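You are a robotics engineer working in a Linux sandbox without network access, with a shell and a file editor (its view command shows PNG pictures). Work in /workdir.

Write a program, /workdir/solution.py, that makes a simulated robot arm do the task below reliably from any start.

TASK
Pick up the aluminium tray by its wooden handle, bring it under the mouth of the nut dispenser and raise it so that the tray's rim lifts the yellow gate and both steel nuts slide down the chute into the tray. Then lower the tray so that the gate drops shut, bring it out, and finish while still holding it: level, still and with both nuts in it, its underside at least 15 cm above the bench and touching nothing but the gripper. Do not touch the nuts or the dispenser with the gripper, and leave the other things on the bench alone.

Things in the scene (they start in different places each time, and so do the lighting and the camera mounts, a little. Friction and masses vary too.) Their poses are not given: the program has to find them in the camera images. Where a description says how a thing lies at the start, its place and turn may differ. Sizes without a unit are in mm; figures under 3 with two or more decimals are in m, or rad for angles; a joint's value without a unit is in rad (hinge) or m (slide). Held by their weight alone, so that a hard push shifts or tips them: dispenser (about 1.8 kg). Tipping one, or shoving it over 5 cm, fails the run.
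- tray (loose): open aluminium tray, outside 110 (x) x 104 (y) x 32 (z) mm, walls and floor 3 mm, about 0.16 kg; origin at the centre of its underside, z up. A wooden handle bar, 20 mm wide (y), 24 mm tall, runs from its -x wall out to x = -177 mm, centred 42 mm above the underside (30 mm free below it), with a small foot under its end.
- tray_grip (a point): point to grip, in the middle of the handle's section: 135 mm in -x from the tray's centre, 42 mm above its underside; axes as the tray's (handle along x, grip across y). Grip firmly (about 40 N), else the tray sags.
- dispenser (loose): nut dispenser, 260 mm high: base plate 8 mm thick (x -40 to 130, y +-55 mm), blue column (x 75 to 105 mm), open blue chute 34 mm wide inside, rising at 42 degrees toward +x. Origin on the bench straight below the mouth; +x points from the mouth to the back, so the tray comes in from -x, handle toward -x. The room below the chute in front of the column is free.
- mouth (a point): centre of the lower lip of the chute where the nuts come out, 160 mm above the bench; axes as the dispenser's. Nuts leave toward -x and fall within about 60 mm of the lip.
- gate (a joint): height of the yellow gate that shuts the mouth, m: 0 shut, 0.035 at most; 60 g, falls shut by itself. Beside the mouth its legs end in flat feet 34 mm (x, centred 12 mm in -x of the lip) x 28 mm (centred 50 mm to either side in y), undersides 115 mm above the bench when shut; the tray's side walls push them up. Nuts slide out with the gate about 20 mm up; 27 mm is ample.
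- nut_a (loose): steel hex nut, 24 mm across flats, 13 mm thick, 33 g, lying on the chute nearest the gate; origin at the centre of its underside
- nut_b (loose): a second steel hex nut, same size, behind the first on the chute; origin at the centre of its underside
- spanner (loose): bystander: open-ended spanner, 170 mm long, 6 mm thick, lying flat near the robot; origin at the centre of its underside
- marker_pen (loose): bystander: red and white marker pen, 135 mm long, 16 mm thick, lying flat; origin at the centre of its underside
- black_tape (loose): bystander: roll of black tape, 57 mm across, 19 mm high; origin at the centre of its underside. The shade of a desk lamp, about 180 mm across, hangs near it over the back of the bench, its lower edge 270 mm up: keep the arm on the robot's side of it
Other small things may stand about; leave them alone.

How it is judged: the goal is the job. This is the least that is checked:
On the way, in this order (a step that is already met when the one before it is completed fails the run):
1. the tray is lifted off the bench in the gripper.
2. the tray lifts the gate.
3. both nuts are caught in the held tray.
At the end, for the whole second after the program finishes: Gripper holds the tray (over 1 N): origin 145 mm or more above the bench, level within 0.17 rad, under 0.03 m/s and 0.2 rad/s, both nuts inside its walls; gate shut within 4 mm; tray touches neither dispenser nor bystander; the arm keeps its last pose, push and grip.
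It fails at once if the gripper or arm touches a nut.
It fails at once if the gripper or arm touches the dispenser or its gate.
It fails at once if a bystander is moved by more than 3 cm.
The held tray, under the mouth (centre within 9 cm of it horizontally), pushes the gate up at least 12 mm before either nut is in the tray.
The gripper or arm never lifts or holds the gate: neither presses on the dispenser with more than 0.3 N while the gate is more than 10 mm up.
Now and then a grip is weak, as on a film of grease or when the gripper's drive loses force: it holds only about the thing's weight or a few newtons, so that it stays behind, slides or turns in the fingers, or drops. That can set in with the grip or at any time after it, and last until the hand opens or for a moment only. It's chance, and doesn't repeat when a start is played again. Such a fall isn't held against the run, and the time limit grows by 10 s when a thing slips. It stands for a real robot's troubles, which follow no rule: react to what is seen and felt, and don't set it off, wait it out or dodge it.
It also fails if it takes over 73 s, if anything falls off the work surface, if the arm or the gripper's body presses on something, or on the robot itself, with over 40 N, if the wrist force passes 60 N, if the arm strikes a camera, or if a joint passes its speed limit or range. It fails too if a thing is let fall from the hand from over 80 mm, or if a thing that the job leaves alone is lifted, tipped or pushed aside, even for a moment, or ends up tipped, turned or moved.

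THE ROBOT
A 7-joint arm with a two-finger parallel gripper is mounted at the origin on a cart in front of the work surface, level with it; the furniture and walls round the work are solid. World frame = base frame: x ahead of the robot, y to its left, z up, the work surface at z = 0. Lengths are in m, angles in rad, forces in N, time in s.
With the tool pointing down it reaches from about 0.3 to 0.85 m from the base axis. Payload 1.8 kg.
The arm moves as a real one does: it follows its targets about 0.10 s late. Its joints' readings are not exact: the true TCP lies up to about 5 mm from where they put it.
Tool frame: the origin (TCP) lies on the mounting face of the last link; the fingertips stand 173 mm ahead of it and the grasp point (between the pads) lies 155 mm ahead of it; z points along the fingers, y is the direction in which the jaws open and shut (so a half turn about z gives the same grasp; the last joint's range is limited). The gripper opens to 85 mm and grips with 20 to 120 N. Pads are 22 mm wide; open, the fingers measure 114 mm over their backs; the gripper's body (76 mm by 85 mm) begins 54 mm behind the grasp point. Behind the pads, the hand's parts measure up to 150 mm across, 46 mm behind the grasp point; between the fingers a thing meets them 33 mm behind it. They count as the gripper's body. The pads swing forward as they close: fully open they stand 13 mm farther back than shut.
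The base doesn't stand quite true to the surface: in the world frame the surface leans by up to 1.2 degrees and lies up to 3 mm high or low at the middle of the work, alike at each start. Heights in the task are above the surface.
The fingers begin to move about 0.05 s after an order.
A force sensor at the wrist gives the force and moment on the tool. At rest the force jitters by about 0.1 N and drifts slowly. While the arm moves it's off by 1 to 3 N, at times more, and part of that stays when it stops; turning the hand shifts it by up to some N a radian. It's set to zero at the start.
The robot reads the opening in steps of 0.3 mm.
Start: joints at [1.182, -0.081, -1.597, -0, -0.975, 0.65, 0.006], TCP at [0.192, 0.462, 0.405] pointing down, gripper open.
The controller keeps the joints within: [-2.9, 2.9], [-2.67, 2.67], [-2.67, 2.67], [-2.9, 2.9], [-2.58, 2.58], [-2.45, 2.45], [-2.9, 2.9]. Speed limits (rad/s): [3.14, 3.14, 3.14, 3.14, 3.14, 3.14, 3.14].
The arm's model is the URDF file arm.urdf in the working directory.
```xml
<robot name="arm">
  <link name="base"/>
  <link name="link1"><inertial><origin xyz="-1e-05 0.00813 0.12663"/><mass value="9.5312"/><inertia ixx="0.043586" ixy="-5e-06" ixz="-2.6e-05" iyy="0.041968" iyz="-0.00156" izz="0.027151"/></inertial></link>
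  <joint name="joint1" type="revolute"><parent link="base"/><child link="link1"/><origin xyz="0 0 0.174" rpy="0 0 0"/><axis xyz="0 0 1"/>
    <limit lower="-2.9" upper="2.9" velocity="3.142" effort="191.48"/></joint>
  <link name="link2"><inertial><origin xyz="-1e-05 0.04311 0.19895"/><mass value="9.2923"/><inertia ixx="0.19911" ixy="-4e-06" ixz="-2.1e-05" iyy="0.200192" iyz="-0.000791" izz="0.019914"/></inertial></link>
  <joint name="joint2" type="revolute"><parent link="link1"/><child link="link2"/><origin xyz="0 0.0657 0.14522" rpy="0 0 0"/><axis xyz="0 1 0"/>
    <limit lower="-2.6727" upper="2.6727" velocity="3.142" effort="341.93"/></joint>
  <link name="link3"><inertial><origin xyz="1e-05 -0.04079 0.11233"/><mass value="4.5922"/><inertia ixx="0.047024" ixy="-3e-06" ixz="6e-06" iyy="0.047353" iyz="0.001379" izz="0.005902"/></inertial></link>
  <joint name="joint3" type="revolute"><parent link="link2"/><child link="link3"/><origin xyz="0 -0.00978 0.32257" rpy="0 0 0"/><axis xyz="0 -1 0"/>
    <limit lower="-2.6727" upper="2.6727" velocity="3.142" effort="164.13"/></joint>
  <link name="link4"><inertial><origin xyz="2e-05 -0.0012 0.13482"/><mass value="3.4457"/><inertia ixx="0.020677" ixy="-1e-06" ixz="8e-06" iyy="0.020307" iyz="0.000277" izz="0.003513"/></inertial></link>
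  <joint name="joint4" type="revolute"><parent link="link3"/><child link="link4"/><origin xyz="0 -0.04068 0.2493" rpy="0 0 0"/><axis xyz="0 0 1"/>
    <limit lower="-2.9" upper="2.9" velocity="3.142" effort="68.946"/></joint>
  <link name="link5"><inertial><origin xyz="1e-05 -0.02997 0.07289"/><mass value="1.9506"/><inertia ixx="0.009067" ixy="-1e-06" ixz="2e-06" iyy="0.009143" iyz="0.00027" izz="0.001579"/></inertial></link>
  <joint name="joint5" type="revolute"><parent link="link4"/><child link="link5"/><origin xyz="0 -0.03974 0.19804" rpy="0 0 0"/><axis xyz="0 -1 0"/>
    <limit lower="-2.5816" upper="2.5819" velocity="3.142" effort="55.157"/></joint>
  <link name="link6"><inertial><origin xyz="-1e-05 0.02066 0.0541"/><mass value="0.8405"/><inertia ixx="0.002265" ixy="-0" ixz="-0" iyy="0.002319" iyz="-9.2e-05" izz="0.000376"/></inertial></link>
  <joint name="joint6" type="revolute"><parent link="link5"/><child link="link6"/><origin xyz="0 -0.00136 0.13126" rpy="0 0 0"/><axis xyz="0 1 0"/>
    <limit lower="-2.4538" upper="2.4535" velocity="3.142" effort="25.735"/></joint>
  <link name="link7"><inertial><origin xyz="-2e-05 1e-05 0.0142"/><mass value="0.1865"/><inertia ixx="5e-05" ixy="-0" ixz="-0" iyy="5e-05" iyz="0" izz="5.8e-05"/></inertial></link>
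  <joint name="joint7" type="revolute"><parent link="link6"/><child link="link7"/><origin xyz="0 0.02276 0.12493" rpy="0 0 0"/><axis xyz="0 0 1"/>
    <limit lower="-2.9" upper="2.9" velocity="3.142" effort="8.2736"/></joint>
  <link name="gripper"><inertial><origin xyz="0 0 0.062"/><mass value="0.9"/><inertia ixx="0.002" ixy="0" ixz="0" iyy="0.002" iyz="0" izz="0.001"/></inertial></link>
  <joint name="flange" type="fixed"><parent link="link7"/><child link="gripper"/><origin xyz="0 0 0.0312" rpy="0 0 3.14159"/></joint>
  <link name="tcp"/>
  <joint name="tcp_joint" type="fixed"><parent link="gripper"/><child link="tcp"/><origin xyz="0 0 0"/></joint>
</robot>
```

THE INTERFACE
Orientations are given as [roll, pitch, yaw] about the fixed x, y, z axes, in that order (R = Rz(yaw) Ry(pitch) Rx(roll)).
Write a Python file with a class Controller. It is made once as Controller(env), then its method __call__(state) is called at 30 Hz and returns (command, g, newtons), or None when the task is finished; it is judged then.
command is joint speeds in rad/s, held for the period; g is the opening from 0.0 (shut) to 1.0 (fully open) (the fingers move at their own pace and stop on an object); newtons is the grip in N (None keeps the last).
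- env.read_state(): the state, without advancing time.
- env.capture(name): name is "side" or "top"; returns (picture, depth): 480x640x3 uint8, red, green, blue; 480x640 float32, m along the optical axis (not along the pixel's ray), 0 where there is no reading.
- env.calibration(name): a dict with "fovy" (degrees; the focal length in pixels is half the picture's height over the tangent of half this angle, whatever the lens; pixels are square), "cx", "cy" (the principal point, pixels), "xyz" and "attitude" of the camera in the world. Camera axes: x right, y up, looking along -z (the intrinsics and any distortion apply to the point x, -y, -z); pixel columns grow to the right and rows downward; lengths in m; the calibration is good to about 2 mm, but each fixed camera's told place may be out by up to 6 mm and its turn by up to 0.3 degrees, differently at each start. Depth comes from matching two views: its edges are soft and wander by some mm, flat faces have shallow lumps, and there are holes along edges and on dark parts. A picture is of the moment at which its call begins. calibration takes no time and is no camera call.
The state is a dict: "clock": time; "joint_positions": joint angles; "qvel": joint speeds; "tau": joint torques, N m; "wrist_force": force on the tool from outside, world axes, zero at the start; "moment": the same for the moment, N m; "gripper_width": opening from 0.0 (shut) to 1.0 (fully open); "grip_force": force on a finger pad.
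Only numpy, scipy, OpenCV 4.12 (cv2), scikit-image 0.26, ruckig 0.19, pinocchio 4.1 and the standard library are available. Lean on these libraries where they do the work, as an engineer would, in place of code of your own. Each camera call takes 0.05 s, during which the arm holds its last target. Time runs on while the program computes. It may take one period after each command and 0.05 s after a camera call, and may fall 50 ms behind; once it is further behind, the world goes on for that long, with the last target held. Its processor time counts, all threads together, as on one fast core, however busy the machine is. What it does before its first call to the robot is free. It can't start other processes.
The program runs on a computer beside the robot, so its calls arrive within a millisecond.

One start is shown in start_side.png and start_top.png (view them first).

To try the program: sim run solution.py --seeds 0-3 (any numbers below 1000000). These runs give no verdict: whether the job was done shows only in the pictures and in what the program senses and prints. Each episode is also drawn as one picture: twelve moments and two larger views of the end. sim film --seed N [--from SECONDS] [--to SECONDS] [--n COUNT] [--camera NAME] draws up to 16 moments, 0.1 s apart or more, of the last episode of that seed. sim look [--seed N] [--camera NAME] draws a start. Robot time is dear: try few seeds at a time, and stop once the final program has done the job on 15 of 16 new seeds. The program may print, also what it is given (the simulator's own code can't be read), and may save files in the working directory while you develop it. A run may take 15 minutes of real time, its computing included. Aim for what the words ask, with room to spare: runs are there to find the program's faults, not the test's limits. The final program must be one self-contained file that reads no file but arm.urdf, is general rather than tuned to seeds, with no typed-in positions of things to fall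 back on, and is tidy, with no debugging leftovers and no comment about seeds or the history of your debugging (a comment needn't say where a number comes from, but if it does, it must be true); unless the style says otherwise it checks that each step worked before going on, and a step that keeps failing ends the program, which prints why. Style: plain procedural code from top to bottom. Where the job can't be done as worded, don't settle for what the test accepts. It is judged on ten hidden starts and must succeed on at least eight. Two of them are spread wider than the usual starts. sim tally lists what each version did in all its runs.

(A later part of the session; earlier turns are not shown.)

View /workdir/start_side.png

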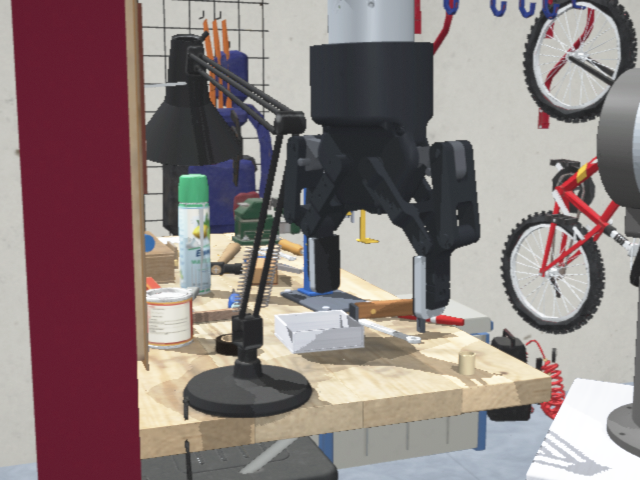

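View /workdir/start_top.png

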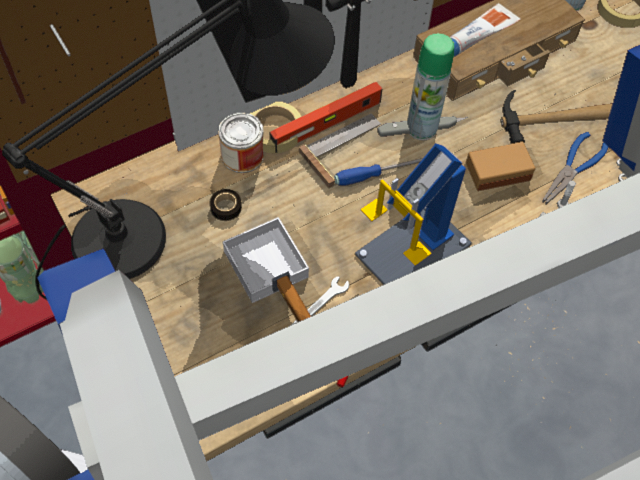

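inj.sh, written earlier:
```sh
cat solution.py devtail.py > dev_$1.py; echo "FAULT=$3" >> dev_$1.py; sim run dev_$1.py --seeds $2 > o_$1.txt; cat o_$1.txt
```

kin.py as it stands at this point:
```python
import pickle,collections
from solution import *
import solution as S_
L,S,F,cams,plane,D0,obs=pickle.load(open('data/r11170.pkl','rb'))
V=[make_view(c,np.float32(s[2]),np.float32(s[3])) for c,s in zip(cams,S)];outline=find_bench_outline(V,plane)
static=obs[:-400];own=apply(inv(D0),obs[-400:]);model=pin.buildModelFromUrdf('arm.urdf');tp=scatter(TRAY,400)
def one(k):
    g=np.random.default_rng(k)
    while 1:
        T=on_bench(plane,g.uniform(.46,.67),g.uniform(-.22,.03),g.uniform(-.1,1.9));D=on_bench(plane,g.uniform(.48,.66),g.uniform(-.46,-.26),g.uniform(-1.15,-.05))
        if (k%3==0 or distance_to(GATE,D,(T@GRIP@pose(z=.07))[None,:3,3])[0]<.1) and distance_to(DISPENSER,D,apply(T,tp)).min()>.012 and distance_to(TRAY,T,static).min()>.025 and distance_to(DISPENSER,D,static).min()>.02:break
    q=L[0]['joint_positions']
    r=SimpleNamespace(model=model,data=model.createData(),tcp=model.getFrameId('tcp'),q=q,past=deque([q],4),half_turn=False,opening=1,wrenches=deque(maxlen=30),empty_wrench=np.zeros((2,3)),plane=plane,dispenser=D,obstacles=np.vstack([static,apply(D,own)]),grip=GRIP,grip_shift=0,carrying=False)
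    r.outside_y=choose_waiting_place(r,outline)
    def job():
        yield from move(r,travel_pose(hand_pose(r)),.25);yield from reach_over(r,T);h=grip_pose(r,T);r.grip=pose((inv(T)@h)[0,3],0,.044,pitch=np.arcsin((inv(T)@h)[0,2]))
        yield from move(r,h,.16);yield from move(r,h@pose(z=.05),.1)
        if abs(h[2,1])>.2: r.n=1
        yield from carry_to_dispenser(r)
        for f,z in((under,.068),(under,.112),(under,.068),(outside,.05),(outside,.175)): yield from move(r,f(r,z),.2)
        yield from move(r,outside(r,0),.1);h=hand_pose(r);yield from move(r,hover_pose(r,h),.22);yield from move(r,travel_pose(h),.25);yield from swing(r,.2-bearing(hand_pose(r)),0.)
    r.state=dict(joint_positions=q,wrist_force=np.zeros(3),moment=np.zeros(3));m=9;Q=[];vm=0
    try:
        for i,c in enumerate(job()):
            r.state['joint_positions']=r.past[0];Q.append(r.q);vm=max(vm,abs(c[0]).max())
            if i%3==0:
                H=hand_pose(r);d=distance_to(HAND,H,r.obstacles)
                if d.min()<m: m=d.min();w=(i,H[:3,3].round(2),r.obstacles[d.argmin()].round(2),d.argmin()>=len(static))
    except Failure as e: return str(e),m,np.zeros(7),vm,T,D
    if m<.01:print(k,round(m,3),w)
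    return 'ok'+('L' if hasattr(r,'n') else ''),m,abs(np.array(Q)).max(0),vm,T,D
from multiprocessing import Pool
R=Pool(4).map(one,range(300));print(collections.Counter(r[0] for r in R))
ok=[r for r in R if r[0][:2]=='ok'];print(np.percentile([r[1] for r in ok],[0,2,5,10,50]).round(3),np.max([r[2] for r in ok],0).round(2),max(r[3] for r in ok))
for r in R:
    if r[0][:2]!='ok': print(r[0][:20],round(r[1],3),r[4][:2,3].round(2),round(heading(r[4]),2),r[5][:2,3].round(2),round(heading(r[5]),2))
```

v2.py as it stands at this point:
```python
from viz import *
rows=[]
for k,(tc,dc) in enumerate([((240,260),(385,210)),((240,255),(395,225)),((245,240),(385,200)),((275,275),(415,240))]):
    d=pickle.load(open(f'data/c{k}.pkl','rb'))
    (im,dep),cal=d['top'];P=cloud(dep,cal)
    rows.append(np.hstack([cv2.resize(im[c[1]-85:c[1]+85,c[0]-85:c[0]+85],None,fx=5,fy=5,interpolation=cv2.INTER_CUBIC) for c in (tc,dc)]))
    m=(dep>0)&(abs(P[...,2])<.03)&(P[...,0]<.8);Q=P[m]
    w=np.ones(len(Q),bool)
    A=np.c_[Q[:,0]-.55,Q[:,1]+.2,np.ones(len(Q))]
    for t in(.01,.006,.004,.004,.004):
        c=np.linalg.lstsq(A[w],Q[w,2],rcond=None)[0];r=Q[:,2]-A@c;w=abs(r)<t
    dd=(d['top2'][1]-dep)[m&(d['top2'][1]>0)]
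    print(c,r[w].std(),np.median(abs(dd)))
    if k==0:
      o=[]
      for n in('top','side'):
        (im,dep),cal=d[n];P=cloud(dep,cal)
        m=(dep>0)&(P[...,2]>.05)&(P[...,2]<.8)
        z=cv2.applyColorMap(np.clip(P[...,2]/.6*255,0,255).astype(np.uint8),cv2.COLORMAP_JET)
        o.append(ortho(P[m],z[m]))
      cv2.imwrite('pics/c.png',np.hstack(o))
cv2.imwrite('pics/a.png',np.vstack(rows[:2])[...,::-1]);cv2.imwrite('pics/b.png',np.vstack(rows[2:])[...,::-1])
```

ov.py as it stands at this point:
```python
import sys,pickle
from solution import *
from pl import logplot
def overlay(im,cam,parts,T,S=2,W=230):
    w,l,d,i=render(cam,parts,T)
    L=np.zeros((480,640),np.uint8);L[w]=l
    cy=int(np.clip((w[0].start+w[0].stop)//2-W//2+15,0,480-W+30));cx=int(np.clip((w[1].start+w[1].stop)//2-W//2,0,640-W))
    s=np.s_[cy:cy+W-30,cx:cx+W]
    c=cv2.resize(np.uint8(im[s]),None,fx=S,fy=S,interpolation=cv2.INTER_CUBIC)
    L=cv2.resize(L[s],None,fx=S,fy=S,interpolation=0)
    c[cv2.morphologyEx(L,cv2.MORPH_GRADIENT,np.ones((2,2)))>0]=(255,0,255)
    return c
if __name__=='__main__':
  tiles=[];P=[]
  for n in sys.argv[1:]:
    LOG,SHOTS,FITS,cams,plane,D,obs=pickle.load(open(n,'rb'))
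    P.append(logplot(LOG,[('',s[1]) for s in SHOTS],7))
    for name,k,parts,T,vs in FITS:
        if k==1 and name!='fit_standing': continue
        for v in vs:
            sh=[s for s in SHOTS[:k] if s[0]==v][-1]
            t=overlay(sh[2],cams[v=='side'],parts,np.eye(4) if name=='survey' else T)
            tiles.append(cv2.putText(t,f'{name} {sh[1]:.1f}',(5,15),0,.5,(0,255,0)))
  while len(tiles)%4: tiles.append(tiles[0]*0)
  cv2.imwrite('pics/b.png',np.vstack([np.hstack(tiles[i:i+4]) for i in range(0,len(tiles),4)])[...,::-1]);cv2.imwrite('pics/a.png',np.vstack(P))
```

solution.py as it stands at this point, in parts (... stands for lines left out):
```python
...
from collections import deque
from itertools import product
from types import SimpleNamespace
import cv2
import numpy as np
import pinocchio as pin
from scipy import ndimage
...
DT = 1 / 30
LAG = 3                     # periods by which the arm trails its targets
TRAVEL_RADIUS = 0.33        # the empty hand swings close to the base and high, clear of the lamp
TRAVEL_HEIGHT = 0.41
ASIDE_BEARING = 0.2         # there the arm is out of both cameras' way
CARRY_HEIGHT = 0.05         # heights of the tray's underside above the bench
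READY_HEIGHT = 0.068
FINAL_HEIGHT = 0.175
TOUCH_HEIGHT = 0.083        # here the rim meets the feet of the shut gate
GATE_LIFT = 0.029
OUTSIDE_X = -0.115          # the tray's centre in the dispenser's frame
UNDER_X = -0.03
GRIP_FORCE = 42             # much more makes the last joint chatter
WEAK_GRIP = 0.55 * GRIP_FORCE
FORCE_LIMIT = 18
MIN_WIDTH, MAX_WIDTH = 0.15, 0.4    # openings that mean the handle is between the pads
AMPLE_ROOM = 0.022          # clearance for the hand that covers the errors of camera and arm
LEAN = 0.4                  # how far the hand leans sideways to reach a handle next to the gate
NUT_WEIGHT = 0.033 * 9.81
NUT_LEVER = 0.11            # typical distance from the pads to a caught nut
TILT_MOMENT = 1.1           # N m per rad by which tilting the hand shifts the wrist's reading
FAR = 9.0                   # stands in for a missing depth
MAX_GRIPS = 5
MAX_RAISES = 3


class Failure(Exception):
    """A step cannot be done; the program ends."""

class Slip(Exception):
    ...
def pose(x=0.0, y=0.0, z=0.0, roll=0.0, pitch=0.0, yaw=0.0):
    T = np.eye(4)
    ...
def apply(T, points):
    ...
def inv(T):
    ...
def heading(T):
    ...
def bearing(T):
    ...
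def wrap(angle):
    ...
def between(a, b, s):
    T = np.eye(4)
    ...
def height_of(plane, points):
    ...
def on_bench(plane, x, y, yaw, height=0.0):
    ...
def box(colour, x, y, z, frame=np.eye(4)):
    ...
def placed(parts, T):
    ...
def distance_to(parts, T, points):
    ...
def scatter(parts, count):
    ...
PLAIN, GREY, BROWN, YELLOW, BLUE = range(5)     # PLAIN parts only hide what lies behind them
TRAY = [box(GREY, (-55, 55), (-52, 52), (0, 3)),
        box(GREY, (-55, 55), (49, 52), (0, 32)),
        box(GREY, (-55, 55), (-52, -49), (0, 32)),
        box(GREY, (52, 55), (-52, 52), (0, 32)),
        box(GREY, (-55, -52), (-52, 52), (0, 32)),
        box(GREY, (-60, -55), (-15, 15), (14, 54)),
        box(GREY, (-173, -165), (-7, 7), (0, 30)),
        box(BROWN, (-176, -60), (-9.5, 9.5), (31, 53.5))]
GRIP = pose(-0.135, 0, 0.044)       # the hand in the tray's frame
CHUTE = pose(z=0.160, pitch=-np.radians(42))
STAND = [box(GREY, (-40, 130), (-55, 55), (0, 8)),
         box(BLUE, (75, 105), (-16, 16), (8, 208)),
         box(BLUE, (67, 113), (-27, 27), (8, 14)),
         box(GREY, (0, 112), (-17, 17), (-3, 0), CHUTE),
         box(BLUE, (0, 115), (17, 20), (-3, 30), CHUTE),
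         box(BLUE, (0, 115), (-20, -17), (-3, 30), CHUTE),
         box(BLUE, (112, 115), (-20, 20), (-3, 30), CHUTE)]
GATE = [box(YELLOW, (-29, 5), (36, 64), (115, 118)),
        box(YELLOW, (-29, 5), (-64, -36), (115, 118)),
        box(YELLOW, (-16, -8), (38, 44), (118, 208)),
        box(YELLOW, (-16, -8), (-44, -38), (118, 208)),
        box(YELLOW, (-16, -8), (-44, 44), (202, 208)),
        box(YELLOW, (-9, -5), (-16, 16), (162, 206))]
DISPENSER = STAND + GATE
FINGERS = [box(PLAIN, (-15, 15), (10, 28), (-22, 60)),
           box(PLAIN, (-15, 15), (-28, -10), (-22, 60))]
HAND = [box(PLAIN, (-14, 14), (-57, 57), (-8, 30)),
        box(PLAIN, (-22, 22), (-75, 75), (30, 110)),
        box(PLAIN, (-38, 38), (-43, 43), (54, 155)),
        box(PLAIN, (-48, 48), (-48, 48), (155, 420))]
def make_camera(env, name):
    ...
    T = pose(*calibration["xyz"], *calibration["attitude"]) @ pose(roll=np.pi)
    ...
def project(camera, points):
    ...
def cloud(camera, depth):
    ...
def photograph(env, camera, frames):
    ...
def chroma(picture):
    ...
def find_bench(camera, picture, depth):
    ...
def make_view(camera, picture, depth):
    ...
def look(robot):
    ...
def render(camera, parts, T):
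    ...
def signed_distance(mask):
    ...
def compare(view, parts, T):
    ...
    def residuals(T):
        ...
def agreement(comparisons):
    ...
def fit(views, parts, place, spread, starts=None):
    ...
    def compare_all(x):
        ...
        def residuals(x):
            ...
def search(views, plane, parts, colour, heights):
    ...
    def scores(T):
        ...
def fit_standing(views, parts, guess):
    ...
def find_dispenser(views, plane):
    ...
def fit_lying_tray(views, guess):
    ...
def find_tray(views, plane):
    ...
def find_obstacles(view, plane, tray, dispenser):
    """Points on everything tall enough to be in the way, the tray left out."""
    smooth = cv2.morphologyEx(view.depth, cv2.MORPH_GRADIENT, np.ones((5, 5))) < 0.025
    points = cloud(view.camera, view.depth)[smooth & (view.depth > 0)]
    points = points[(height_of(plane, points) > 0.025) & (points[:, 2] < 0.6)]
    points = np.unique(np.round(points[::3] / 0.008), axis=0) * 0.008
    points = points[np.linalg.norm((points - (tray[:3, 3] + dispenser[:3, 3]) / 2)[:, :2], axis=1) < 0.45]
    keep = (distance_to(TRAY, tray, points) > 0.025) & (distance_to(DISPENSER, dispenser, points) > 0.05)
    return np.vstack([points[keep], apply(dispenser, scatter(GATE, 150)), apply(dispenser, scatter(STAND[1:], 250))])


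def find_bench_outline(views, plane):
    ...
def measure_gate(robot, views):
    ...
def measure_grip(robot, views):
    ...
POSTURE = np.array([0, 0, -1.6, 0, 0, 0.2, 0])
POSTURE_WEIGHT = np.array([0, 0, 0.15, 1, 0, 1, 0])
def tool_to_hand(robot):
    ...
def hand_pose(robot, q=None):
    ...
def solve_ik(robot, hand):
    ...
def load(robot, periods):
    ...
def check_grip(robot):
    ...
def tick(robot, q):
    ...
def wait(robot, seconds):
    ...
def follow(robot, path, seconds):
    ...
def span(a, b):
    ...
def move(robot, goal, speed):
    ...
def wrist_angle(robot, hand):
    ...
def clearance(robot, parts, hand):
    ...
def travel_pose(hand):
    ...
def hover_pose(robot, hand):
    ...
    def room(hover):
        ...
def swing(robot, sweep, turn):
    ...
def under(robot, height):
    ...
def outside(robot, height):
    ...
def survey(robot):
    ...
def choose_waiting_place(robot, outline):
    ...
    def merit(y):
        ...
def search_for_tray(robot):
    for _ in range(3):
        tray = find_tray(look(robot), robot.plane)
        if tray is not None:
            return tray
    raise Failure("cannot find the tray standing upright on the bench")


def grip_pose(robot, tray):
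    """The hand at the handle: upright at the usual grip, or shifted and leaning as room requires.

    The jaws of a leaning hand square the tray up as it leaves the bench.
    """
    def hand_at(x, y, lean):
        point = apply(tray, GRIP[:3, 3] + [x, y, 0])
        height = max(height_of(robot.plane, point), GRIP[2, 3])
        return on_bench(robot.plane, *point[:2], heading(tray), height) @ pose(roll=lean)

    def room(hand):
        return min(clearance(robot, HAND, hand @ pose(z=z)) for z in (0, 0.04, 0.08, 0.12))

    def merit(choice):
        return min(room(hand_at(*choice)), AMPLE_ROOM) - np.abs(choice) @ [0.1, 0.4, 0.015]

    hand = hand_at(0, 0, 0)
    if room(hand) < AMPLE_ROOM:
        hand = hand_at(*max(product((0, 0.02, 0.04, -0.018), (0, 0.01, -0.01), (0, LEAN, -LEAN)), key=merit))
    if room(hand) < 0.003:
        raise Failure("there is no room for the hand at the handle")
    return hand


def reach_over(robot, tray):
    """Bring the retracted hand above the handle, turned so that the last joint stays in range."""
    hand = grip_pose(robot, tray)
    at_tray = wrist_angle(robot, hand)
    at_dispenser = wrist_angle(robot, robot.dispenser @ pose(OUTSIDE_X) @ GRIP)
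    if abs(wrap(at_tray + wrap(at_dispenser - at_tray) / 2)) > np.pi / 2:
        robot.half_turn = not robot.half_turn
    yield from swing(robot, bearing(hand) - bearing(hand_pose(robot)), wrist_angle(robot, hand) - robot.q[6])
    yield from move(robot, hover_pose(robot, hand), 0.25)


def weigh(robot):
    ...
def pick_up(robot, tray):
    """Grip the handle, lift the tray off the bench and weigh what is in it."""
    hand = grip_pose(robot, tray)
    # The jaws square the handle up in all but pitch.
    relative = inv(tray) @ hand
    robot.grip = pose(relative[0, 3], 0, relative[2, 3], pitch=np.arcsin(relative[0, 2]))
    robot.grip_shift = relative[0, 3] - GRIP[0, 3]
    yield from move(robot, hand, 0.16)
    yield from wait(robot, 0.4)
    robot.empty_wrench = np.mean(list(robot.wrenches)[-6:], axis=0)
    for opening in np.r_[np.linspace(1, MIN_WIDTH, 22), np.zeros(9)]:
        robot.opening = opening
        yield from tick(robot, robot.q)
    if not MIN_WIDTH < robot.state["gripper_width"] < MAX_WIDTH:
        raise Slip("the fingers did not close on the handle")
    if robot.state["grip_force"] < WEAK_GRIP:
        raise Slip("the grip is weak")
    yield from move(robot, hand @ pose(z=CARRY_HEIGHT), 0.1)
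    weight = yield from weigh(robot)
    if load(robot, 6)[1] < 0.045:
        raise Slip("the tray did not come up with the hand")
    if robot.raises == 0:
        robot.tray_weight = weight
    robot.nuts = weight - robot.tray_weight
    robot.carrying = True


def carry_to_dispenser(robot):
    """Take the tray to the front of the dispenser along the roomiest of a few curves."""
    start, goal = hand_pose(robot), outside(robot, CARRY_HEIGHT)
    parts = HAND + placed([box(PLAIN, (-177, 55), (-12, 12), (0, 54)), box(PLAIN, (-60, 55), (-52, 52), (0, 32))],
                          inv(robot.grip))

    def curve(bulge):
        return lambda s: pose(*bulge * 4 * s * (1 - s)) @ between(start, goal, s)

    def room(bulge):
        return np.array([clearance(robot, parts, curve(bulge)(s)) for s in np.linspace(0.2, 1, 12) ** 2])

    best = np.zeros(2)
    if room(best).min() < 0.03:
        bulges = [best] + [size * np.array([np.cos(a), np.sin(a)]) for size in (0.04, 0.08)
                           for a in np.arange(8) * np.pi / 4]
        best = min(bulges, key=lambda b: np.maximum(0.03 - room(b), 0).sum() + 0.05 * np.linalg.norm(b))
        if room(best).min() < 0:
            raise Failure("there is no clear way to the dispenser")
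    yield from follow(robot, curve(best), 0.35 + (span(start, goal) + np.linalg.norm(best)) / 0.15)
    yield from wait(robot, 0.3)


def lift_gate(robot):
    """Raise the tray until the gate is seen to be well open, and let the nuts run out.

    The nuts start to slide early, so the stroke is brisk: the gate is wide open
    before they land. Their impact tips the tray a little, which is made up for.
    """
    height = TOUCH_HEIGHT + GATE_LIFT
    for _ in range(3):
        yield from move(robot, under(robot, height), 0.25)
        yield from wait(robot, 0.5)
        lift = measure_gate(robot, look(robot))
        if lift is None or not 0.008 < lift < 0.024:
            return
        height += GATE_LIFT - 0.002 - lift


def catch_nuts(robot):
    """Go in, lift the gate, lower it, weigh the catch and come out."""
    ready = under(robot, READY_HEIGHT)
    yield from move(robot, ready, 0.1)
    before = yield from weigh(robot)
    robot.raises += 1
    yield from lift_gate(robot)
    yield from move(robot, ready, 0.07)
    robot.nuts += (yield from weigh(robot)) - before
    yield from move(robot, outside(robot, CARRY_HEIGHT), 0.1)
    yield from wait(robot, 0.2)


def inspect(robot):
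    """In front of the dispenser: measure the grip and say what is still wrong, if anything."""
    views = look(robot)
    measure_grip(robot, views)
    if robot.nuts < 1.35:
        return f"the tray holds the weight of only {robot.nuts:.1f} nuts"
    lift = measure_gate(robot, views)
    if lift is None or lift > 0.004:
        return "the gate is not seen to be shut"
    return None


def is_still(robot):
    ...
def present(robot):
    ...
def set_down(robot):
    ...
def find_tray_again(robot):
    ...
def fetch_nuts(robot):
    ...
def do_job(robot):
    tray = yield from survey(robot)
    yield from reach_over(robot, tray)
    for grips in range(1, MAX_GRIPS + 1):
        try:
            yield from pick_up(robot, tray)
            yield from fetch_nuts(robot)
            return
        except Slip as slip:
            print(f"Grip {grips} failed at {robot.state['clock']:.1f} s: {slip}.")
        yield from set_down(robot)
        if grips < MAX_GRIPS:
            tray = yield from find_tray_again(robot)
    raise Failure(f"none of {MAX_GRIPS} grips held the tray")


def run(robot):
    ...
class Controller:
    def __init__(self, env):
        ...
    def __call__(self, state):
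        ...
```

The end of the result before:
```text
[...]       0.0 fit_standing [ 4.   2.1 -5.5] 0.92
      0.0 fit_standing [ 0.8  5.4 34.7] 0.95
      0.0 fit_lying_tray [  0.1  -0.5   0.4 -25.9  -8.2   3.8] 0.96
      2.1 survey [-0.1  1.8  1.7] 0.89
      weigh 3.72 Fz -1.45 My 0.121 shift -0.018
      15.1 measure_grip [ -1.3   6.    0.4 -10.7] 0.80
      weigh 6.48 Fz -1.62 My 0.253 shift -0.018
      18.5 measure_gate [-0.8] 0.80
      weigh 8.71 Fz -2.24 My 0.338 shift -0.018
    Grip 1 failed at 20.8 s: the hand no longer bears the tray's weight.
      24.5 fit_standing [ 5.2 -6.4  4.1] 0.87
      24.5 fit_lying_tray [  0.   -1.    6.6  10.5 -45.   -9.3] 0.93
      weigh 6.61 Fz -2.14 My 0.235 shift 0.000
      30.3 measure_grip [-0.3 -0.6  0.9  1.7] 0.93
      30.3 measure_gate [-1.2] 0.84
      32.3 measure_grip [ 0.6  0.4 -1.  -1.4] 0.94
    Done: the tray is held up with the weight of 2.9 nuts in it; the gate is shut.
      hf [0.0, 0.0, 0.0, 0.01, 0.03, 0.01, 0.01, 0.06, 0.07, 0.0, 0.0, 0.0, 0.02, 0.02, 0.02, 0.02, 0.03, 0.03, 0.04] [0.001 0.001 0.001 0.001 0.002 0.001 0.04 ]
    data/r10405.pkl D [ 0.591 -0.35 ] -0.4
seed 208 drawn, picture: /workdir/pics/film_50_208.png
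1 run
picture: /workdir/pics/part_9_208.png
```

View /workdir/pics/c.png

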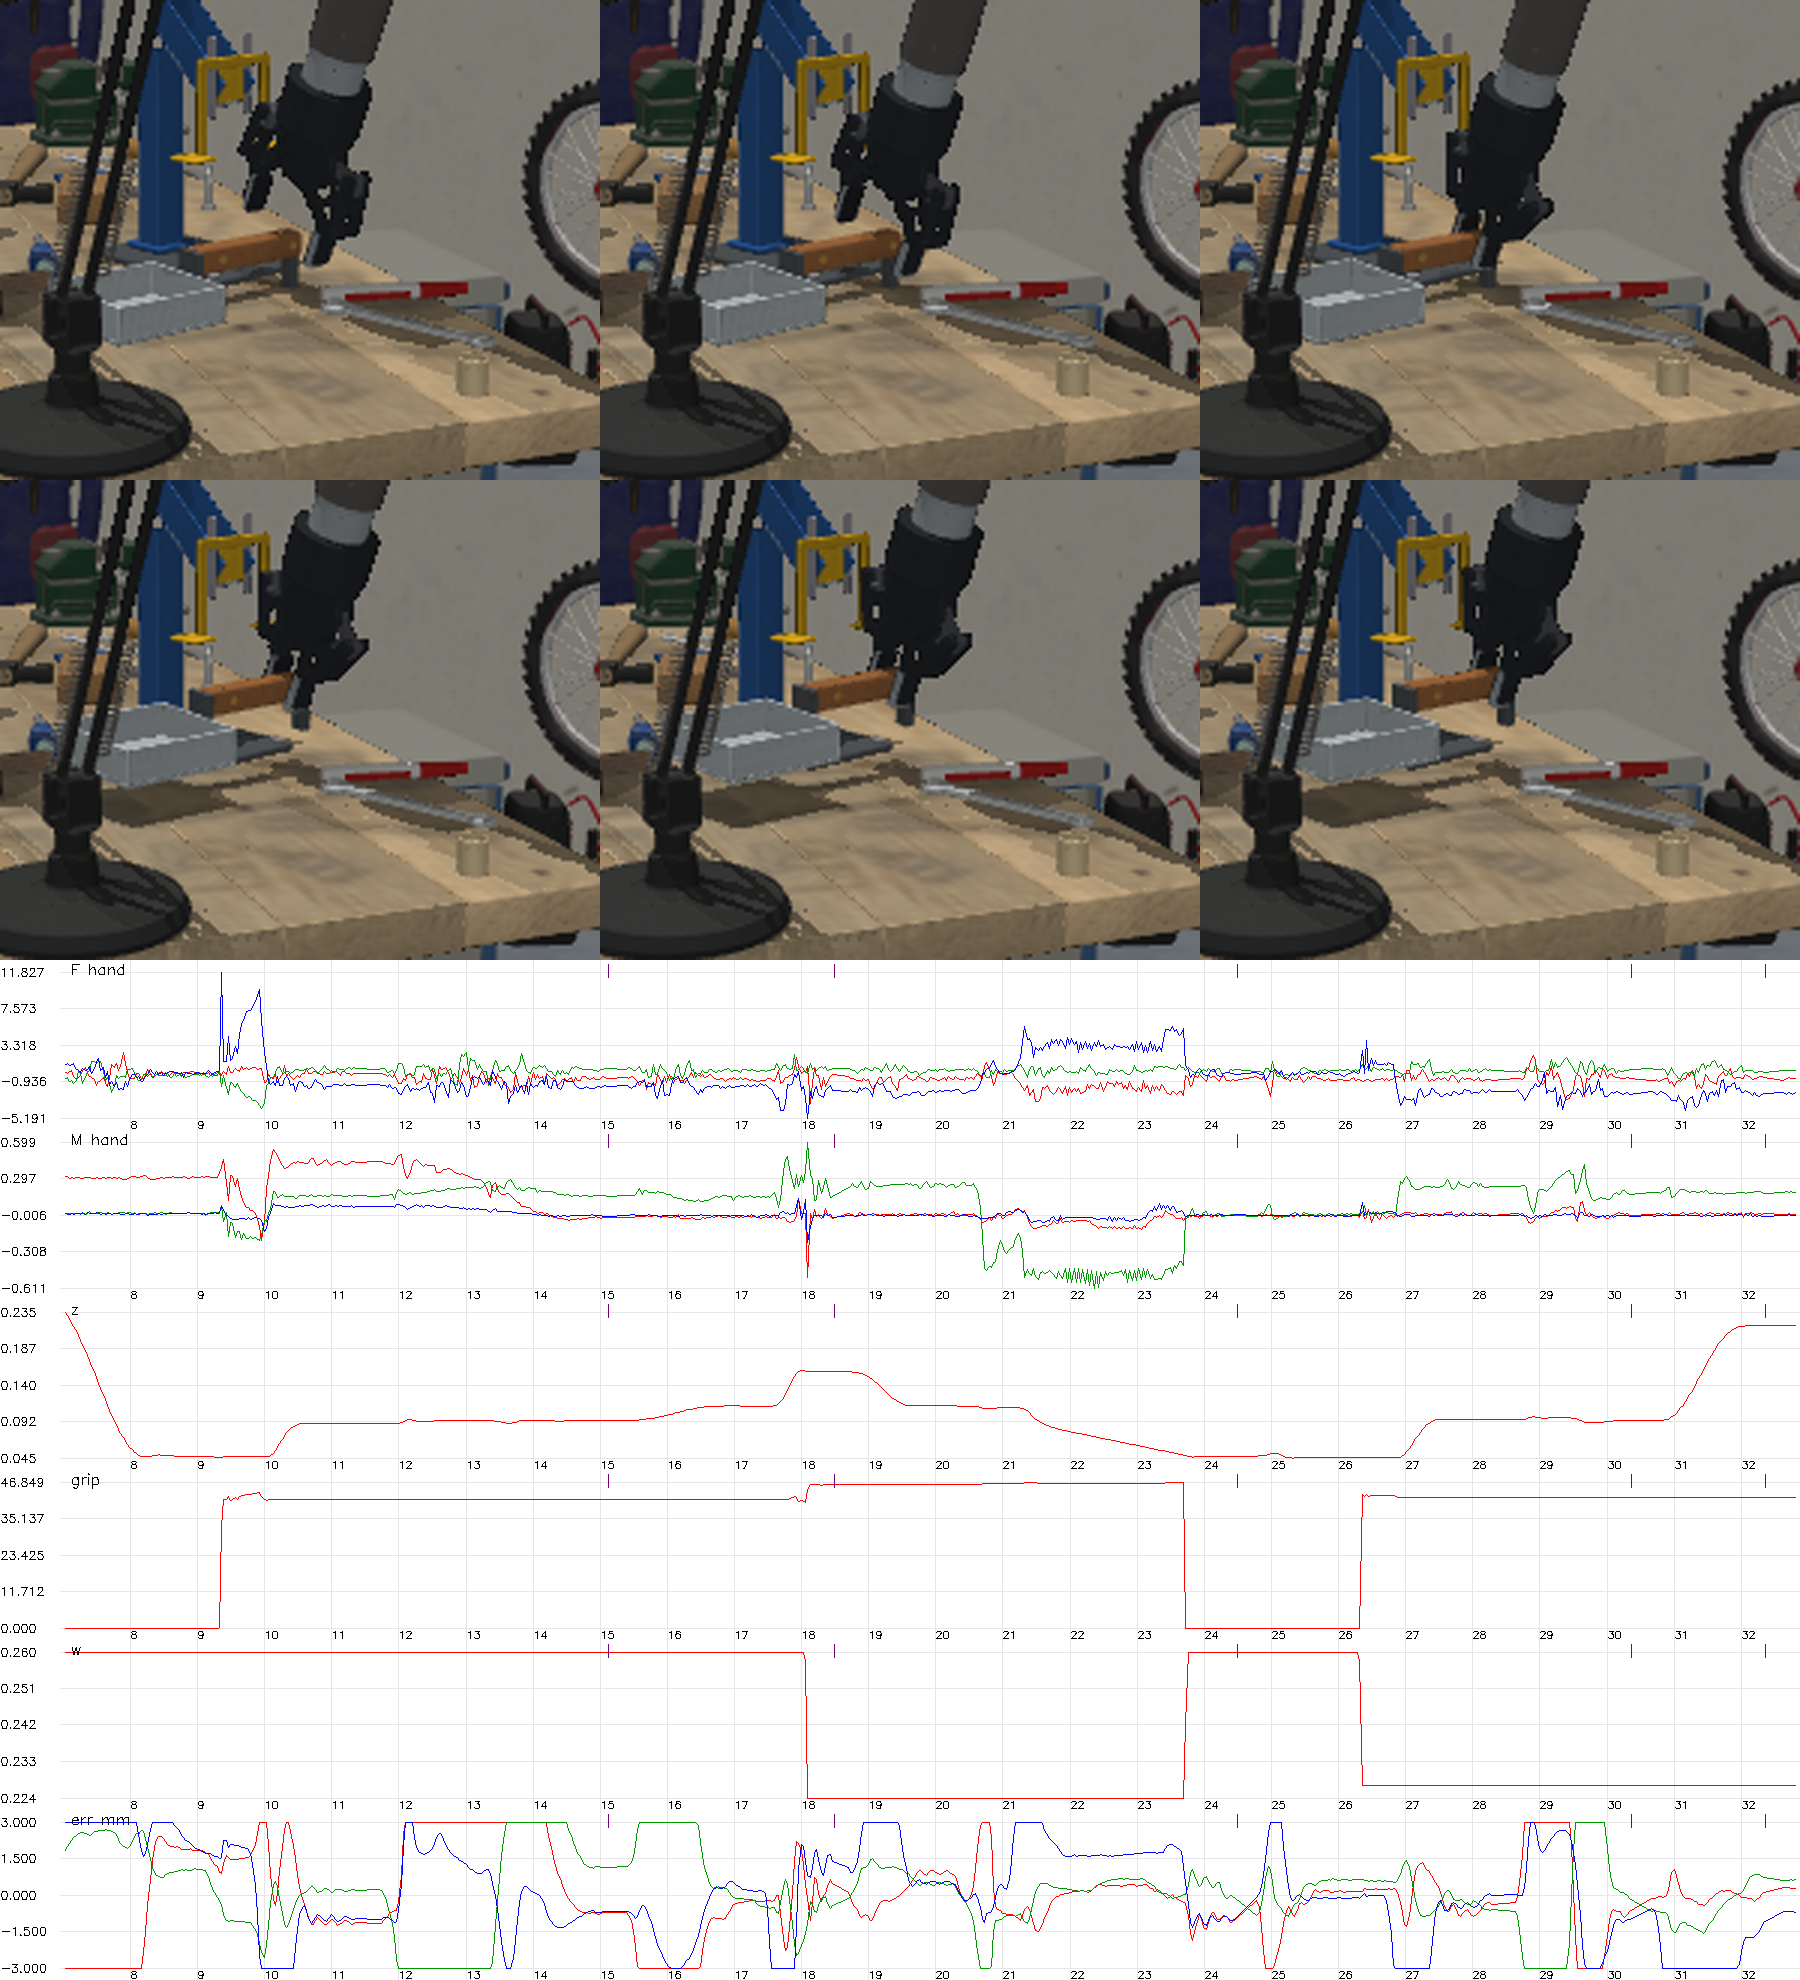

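```bash
cd /workdir; python - <<'E'
s=open('solution.py').read();old=open('lean_version.py').read()
def rep(a,b):
    global s
    assert s.count(a)==1,a
    s=s.replace(a,b)
def sect(a,b,t):
    global s
    i=s.index(a);j=s.index(b,i);s=s[:i]+t+s[j:]
sect("LEAN = 0.4","NUT_WEIGHT =","LEAN_BACK, LEAN_ASIDE = 0.55, 0.4   # how far the hand may lean to reach a handle next to the gate\n")
rep("MAX_GRIPS = 5","MAX_GRIPS = 6")
rep("TILT_MOMENT = 1.1 ","TILT_MOMENT = 0.8 ")
sect("def grip_pose","def reach_over",'''def room_to_grip(robot, hand):
    return min(clearance(robot, HAND, hand @ pose(z=z)) for z in (0, 0.04, 0.08, 0.12))


def grip_pose(robot, tray):
    """The hand at the handle: square at the usual grip, or shifted and leaning as room requires."""
    def hand_at(x, y, aside, back):
        point = apply(tray, GRIP[:3, 3] + [x, y, 0.01 * abs(aside)])
        level = on_bench(robot.plane, *point[:2], heading(tray), max(height_of(robot.plane, point), GRIP[2, 3]))
        return level @ pose(roll=(inv(level) @ tray)[2, 1] + aside) @ pose(pitch=-back)

    def merit(choice):
        return min(room_to_grip(robot, hand_at(*choice)), AMPLE_ROOM) - np.abs(choice) @ [0.1, 0.4, 0.018, 0.012]

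    hand = hand_at(0, 0, 0, 0)
    if room_to_grip(robot, hand) < AMPLE_ROOM:
        choices = product((0, 0.02, 0.04, -0.015), (0, 0.01, -0.01), (0, LEAN_ASIDE, -LEAN_ASIDE), (0, LEAN_BACK))
        hand = hand_at(*max(choices, key=merit))
    if room_to_grip(robot, hand) < 0.003:
        raise Failure("there is no room for the hand at the handle")
    return hand


''')
sect("    # The jaws square the handle up in all but pitch.","    yield from move(robot, hand, 0.16)",'''    robot.grip = inv(tray) @ hand
    robot.grip[1, 3] = 0            # the jaws centre the handle
    robot.grip_shift = robot.grip[0, 3] - GRIP[0, 3]
''')
i=old.index("def turn_handle_clear");j=old.index("def carry_to_dispenser")
rep("def carry_to_dispenser",old[i:j]+"def carry_to_dispenser")
rep("            yield from fetch_nuts(robot)\n            return\n",'''            if robot.grip[2, 2] > np.cos(0.3):      # the hand is square to the tray
                yield from fetch_nuts(robot)
                return
            print("The handle lies close to the gate: turning it clear for an upright grip.")
            yield from turn_handle_clear(robot)
''')
rep("grips held the tray","grips held the tray as needed")
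rep('''        lift = measure_gate(robot, look(robot))
        if lift is None or not 0.008 < lift < 0.024:
            return
''','''        views = look(robot)
        lift = measure_gate(robot, views)
        if lift is None or lift < 0.012:
            measure_grip(robot, views)      # a slip may be the cause
            return
        if lift > 0.024:
            return
''')
sect("    ready = under(robot, READY_HEIGHT)","    before =","    yield from move(robot, under(robot, READY_HEIGHT), 0.1)\n")
rep("move(robot, ready, 0.07)","move(robot, under(robot, READY_HEIGHT), 0.07)")
rep("np.linalg.norm((points - (tray[:3, 3] + dispenser[:3, 3]) / 2)[:, :2], axis=1) < 0.45","np.linalg.norm((points - (tray[:3, 3] + dispenser[:3, 3]) / 2)[:, :2], axis=1) < 0.38")
open('solution.py','w').write(s)
k=open('kin.py').read()
k=k.replace("r.grip=pose((inv(T)@h)[0,3],0,.044,pitch=np.arcsin((inv(T)@h)[0,2]))","r.grip=inv(T)@h;r.grip[1,3]=0")
k=k.replace("        if abs(h[2,1])>.2: r.n=1\n","""        if r.grip[2,2]<np.cos(.3):
            r.n=1;yield from turn_handle_clear(r);h=hand_pose(r);h[2,3]=r.grip[2,3];yield from move(r,h,.1)
            t=h@inv(r.grip);h=grip_pose(r,t);r.grip=GRIP
            if h[2,2]<np.cos(.3): raise Failure('lean twice')
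            yield from move(r,h,.16);yield from move(r,h@pose(z=.05),.1)
""")
open('kin.py','w').write(k)
E
awk 'length>120' solution.py; OMP_NUM_THREADS=1 python kin.py | tail -22; bash inj.sh a 208 None;  sim film --seed 208 --from 9 --to 19 --n 6 --camera side; a=$(ls -t pics | head -1); python ov.py data/r10405.pkl; python - <<E
import cv2,numpy as np
a=cv2.imread('pics/$a')
T=[cv2.resize(a[i//3*300:,i%3*400:][100:260,130:330],None,fx=3,fy=3,interpolation=cv2.INTER_CUBIC) for i in range(6)]
cv2.imwrite('pics/c.png',np.vstack([np.hstack(T[:3]),np.hstack(T[3:]),cv2.imread('pics/a.png')]))
E
```

View /workdir/pics/c.png

```text
153 0.009 (216, array([ 0.56, -0.17,  0.04]), array([ 0.53, -0.22,  0.12]), np.True_)
166 0.01 (204, array([ 0.6 , -0.19,  0.04]), array([ 0.57, -0.24,  0.12]), np.True_)
277 0.003 (207, array([ 0.5 , -0.23,  0.06]), array([ 0.49, -0.28,  0.12]), np.True_)
260 0.009 (207, array([ 0.54, -0.25,  0.05]), array([ 0.61, -0.3 ,  0.12]), np.True_)
299 0.009 (207, array([ 0.47, -0.21,  0.05]), array([ 0.49, -0.26,  0.12]), np.True_)
Counter({'ok': 250, 'okL': 42, "the next pose is out of the arm's reach": 3, 'there is no clear way to the dispenser': 2, 'there is no room for the hand at the handle': 2, 'lean twice': 1})
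[0.003 0.011 0.018 0.021 0.03 ] [1.23 1.07 2.53 0.63 1.8  1.13 2.84] 2.0446573882966934
lean twice 0.024 [ 0.55 -0.02] 1.87 [ 0.55 -0.27] -0.13
there is no clear wa 0.016 [ 0.63 -0.18] 1.83 [ 0.5  -0.31] -0.54
there is no clear wa 0.004 [ 0.61 -0.13] 1.74 [ 0.52 -0.29] -0.73
there is no room for 0.258 [ 0.5  -0.13] 1.14 [ 0.49 -0.31] -0.36
the next pose is out 0.026 [ 0.51 -0.06] 1.8 [ 0.62 -0.26] -1.14
there is no room for 0.258 [ 0.5  -0.21] 1.47 [ 0.56 -0.34] -1.06
the next pose is out 0.039 [ 0.46 -0.04] 1.87 [ 0.56 -0.26] -1.14
the next pose is out 0.023 [ 0.6  -0.08] 1.8 [ 0.54 -0.3 ] -0.47
seed 208: ran (36.33 s, 1.69 s of it while the program computed)
  peaks (forces smoothed over 0.04 s; joint_speed as a share of its limit): {'wrist_N': 9.36, 'joint_speed': 0.44}
  printed:
      0.0 fit_standing [ 4.   2.1 -5.5] 0.92
      0.0 fit_standing [ 0.8  5.4 34.7] 0.95
      0.0 fit_lying_tray [  0.1  -0.5   0.4 -25.9  -8.2   3.8] 0.96
      2.1 survey [-0.3  2.1  1.6] 0.89
      weigh 3.61 Fz -1.32 My 0.121 shift -0.015
    The handle lies close to the gate: turning it clear for an upright grip.
      15.3 fit_standing [  0.  -10.3 -57.9] 0.91
      15.3 fit_lying_tray [-0.6  0.6  1.3 -2.6 20.1 -0.5] 0.95
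    Grip 2 failed at 18.3 s: the grip is weak.
      19.5 fit_standing [ 0.7 -0.4  0.4] 0.91
      19.5 fit_lying_tray [-0.5  0.5  1.2 -2.7 20.5 -1.9] 0.95
      weigh 3.96 Fz -1.61 My 0.125 shift 0.000
      25.8 measure_grip [ 1.9 -1.   0.2 12.7] 0.92
      weigh 4.22 Fz -1.73 My 0.133 shift 0.000
      29.2 measure_gate [26.2] 0.84
      weigh 6.22 Fz -2.32 My 0.207 shift 0.000
      32.6 measure_grip [-0.8  0.3 -0.6 28.1] 0.93
      32.6 measure_gate [-0.9] 0.85
      34.6 measure_grip [ 1.1  0.4 -0.2 -3.4] 0.94
    Done: the tray is held up with the weight of 2.0 nuts in it; the gate is shut.
      hf [0.0, 0.0, 0.0, 0.0, 0.0, 0.0, 0.0, 0.0, 0.0, 0.0, 0.0, 0.0, 0.0, 0.0, 0.01, 0.01, 0.0, 0.0, 0.0, 0.0, 0.0] [0.001 0.001 0.001 0.003 0.001 0.001 0.001]
    data/r10405.pkl D [ 0.591 -0.35 ] -0.4
seed 208 drawn, picture: /workdir/pics/film_51_208.png
1 run
picture: /workdir/pics/part_10_208.png
```

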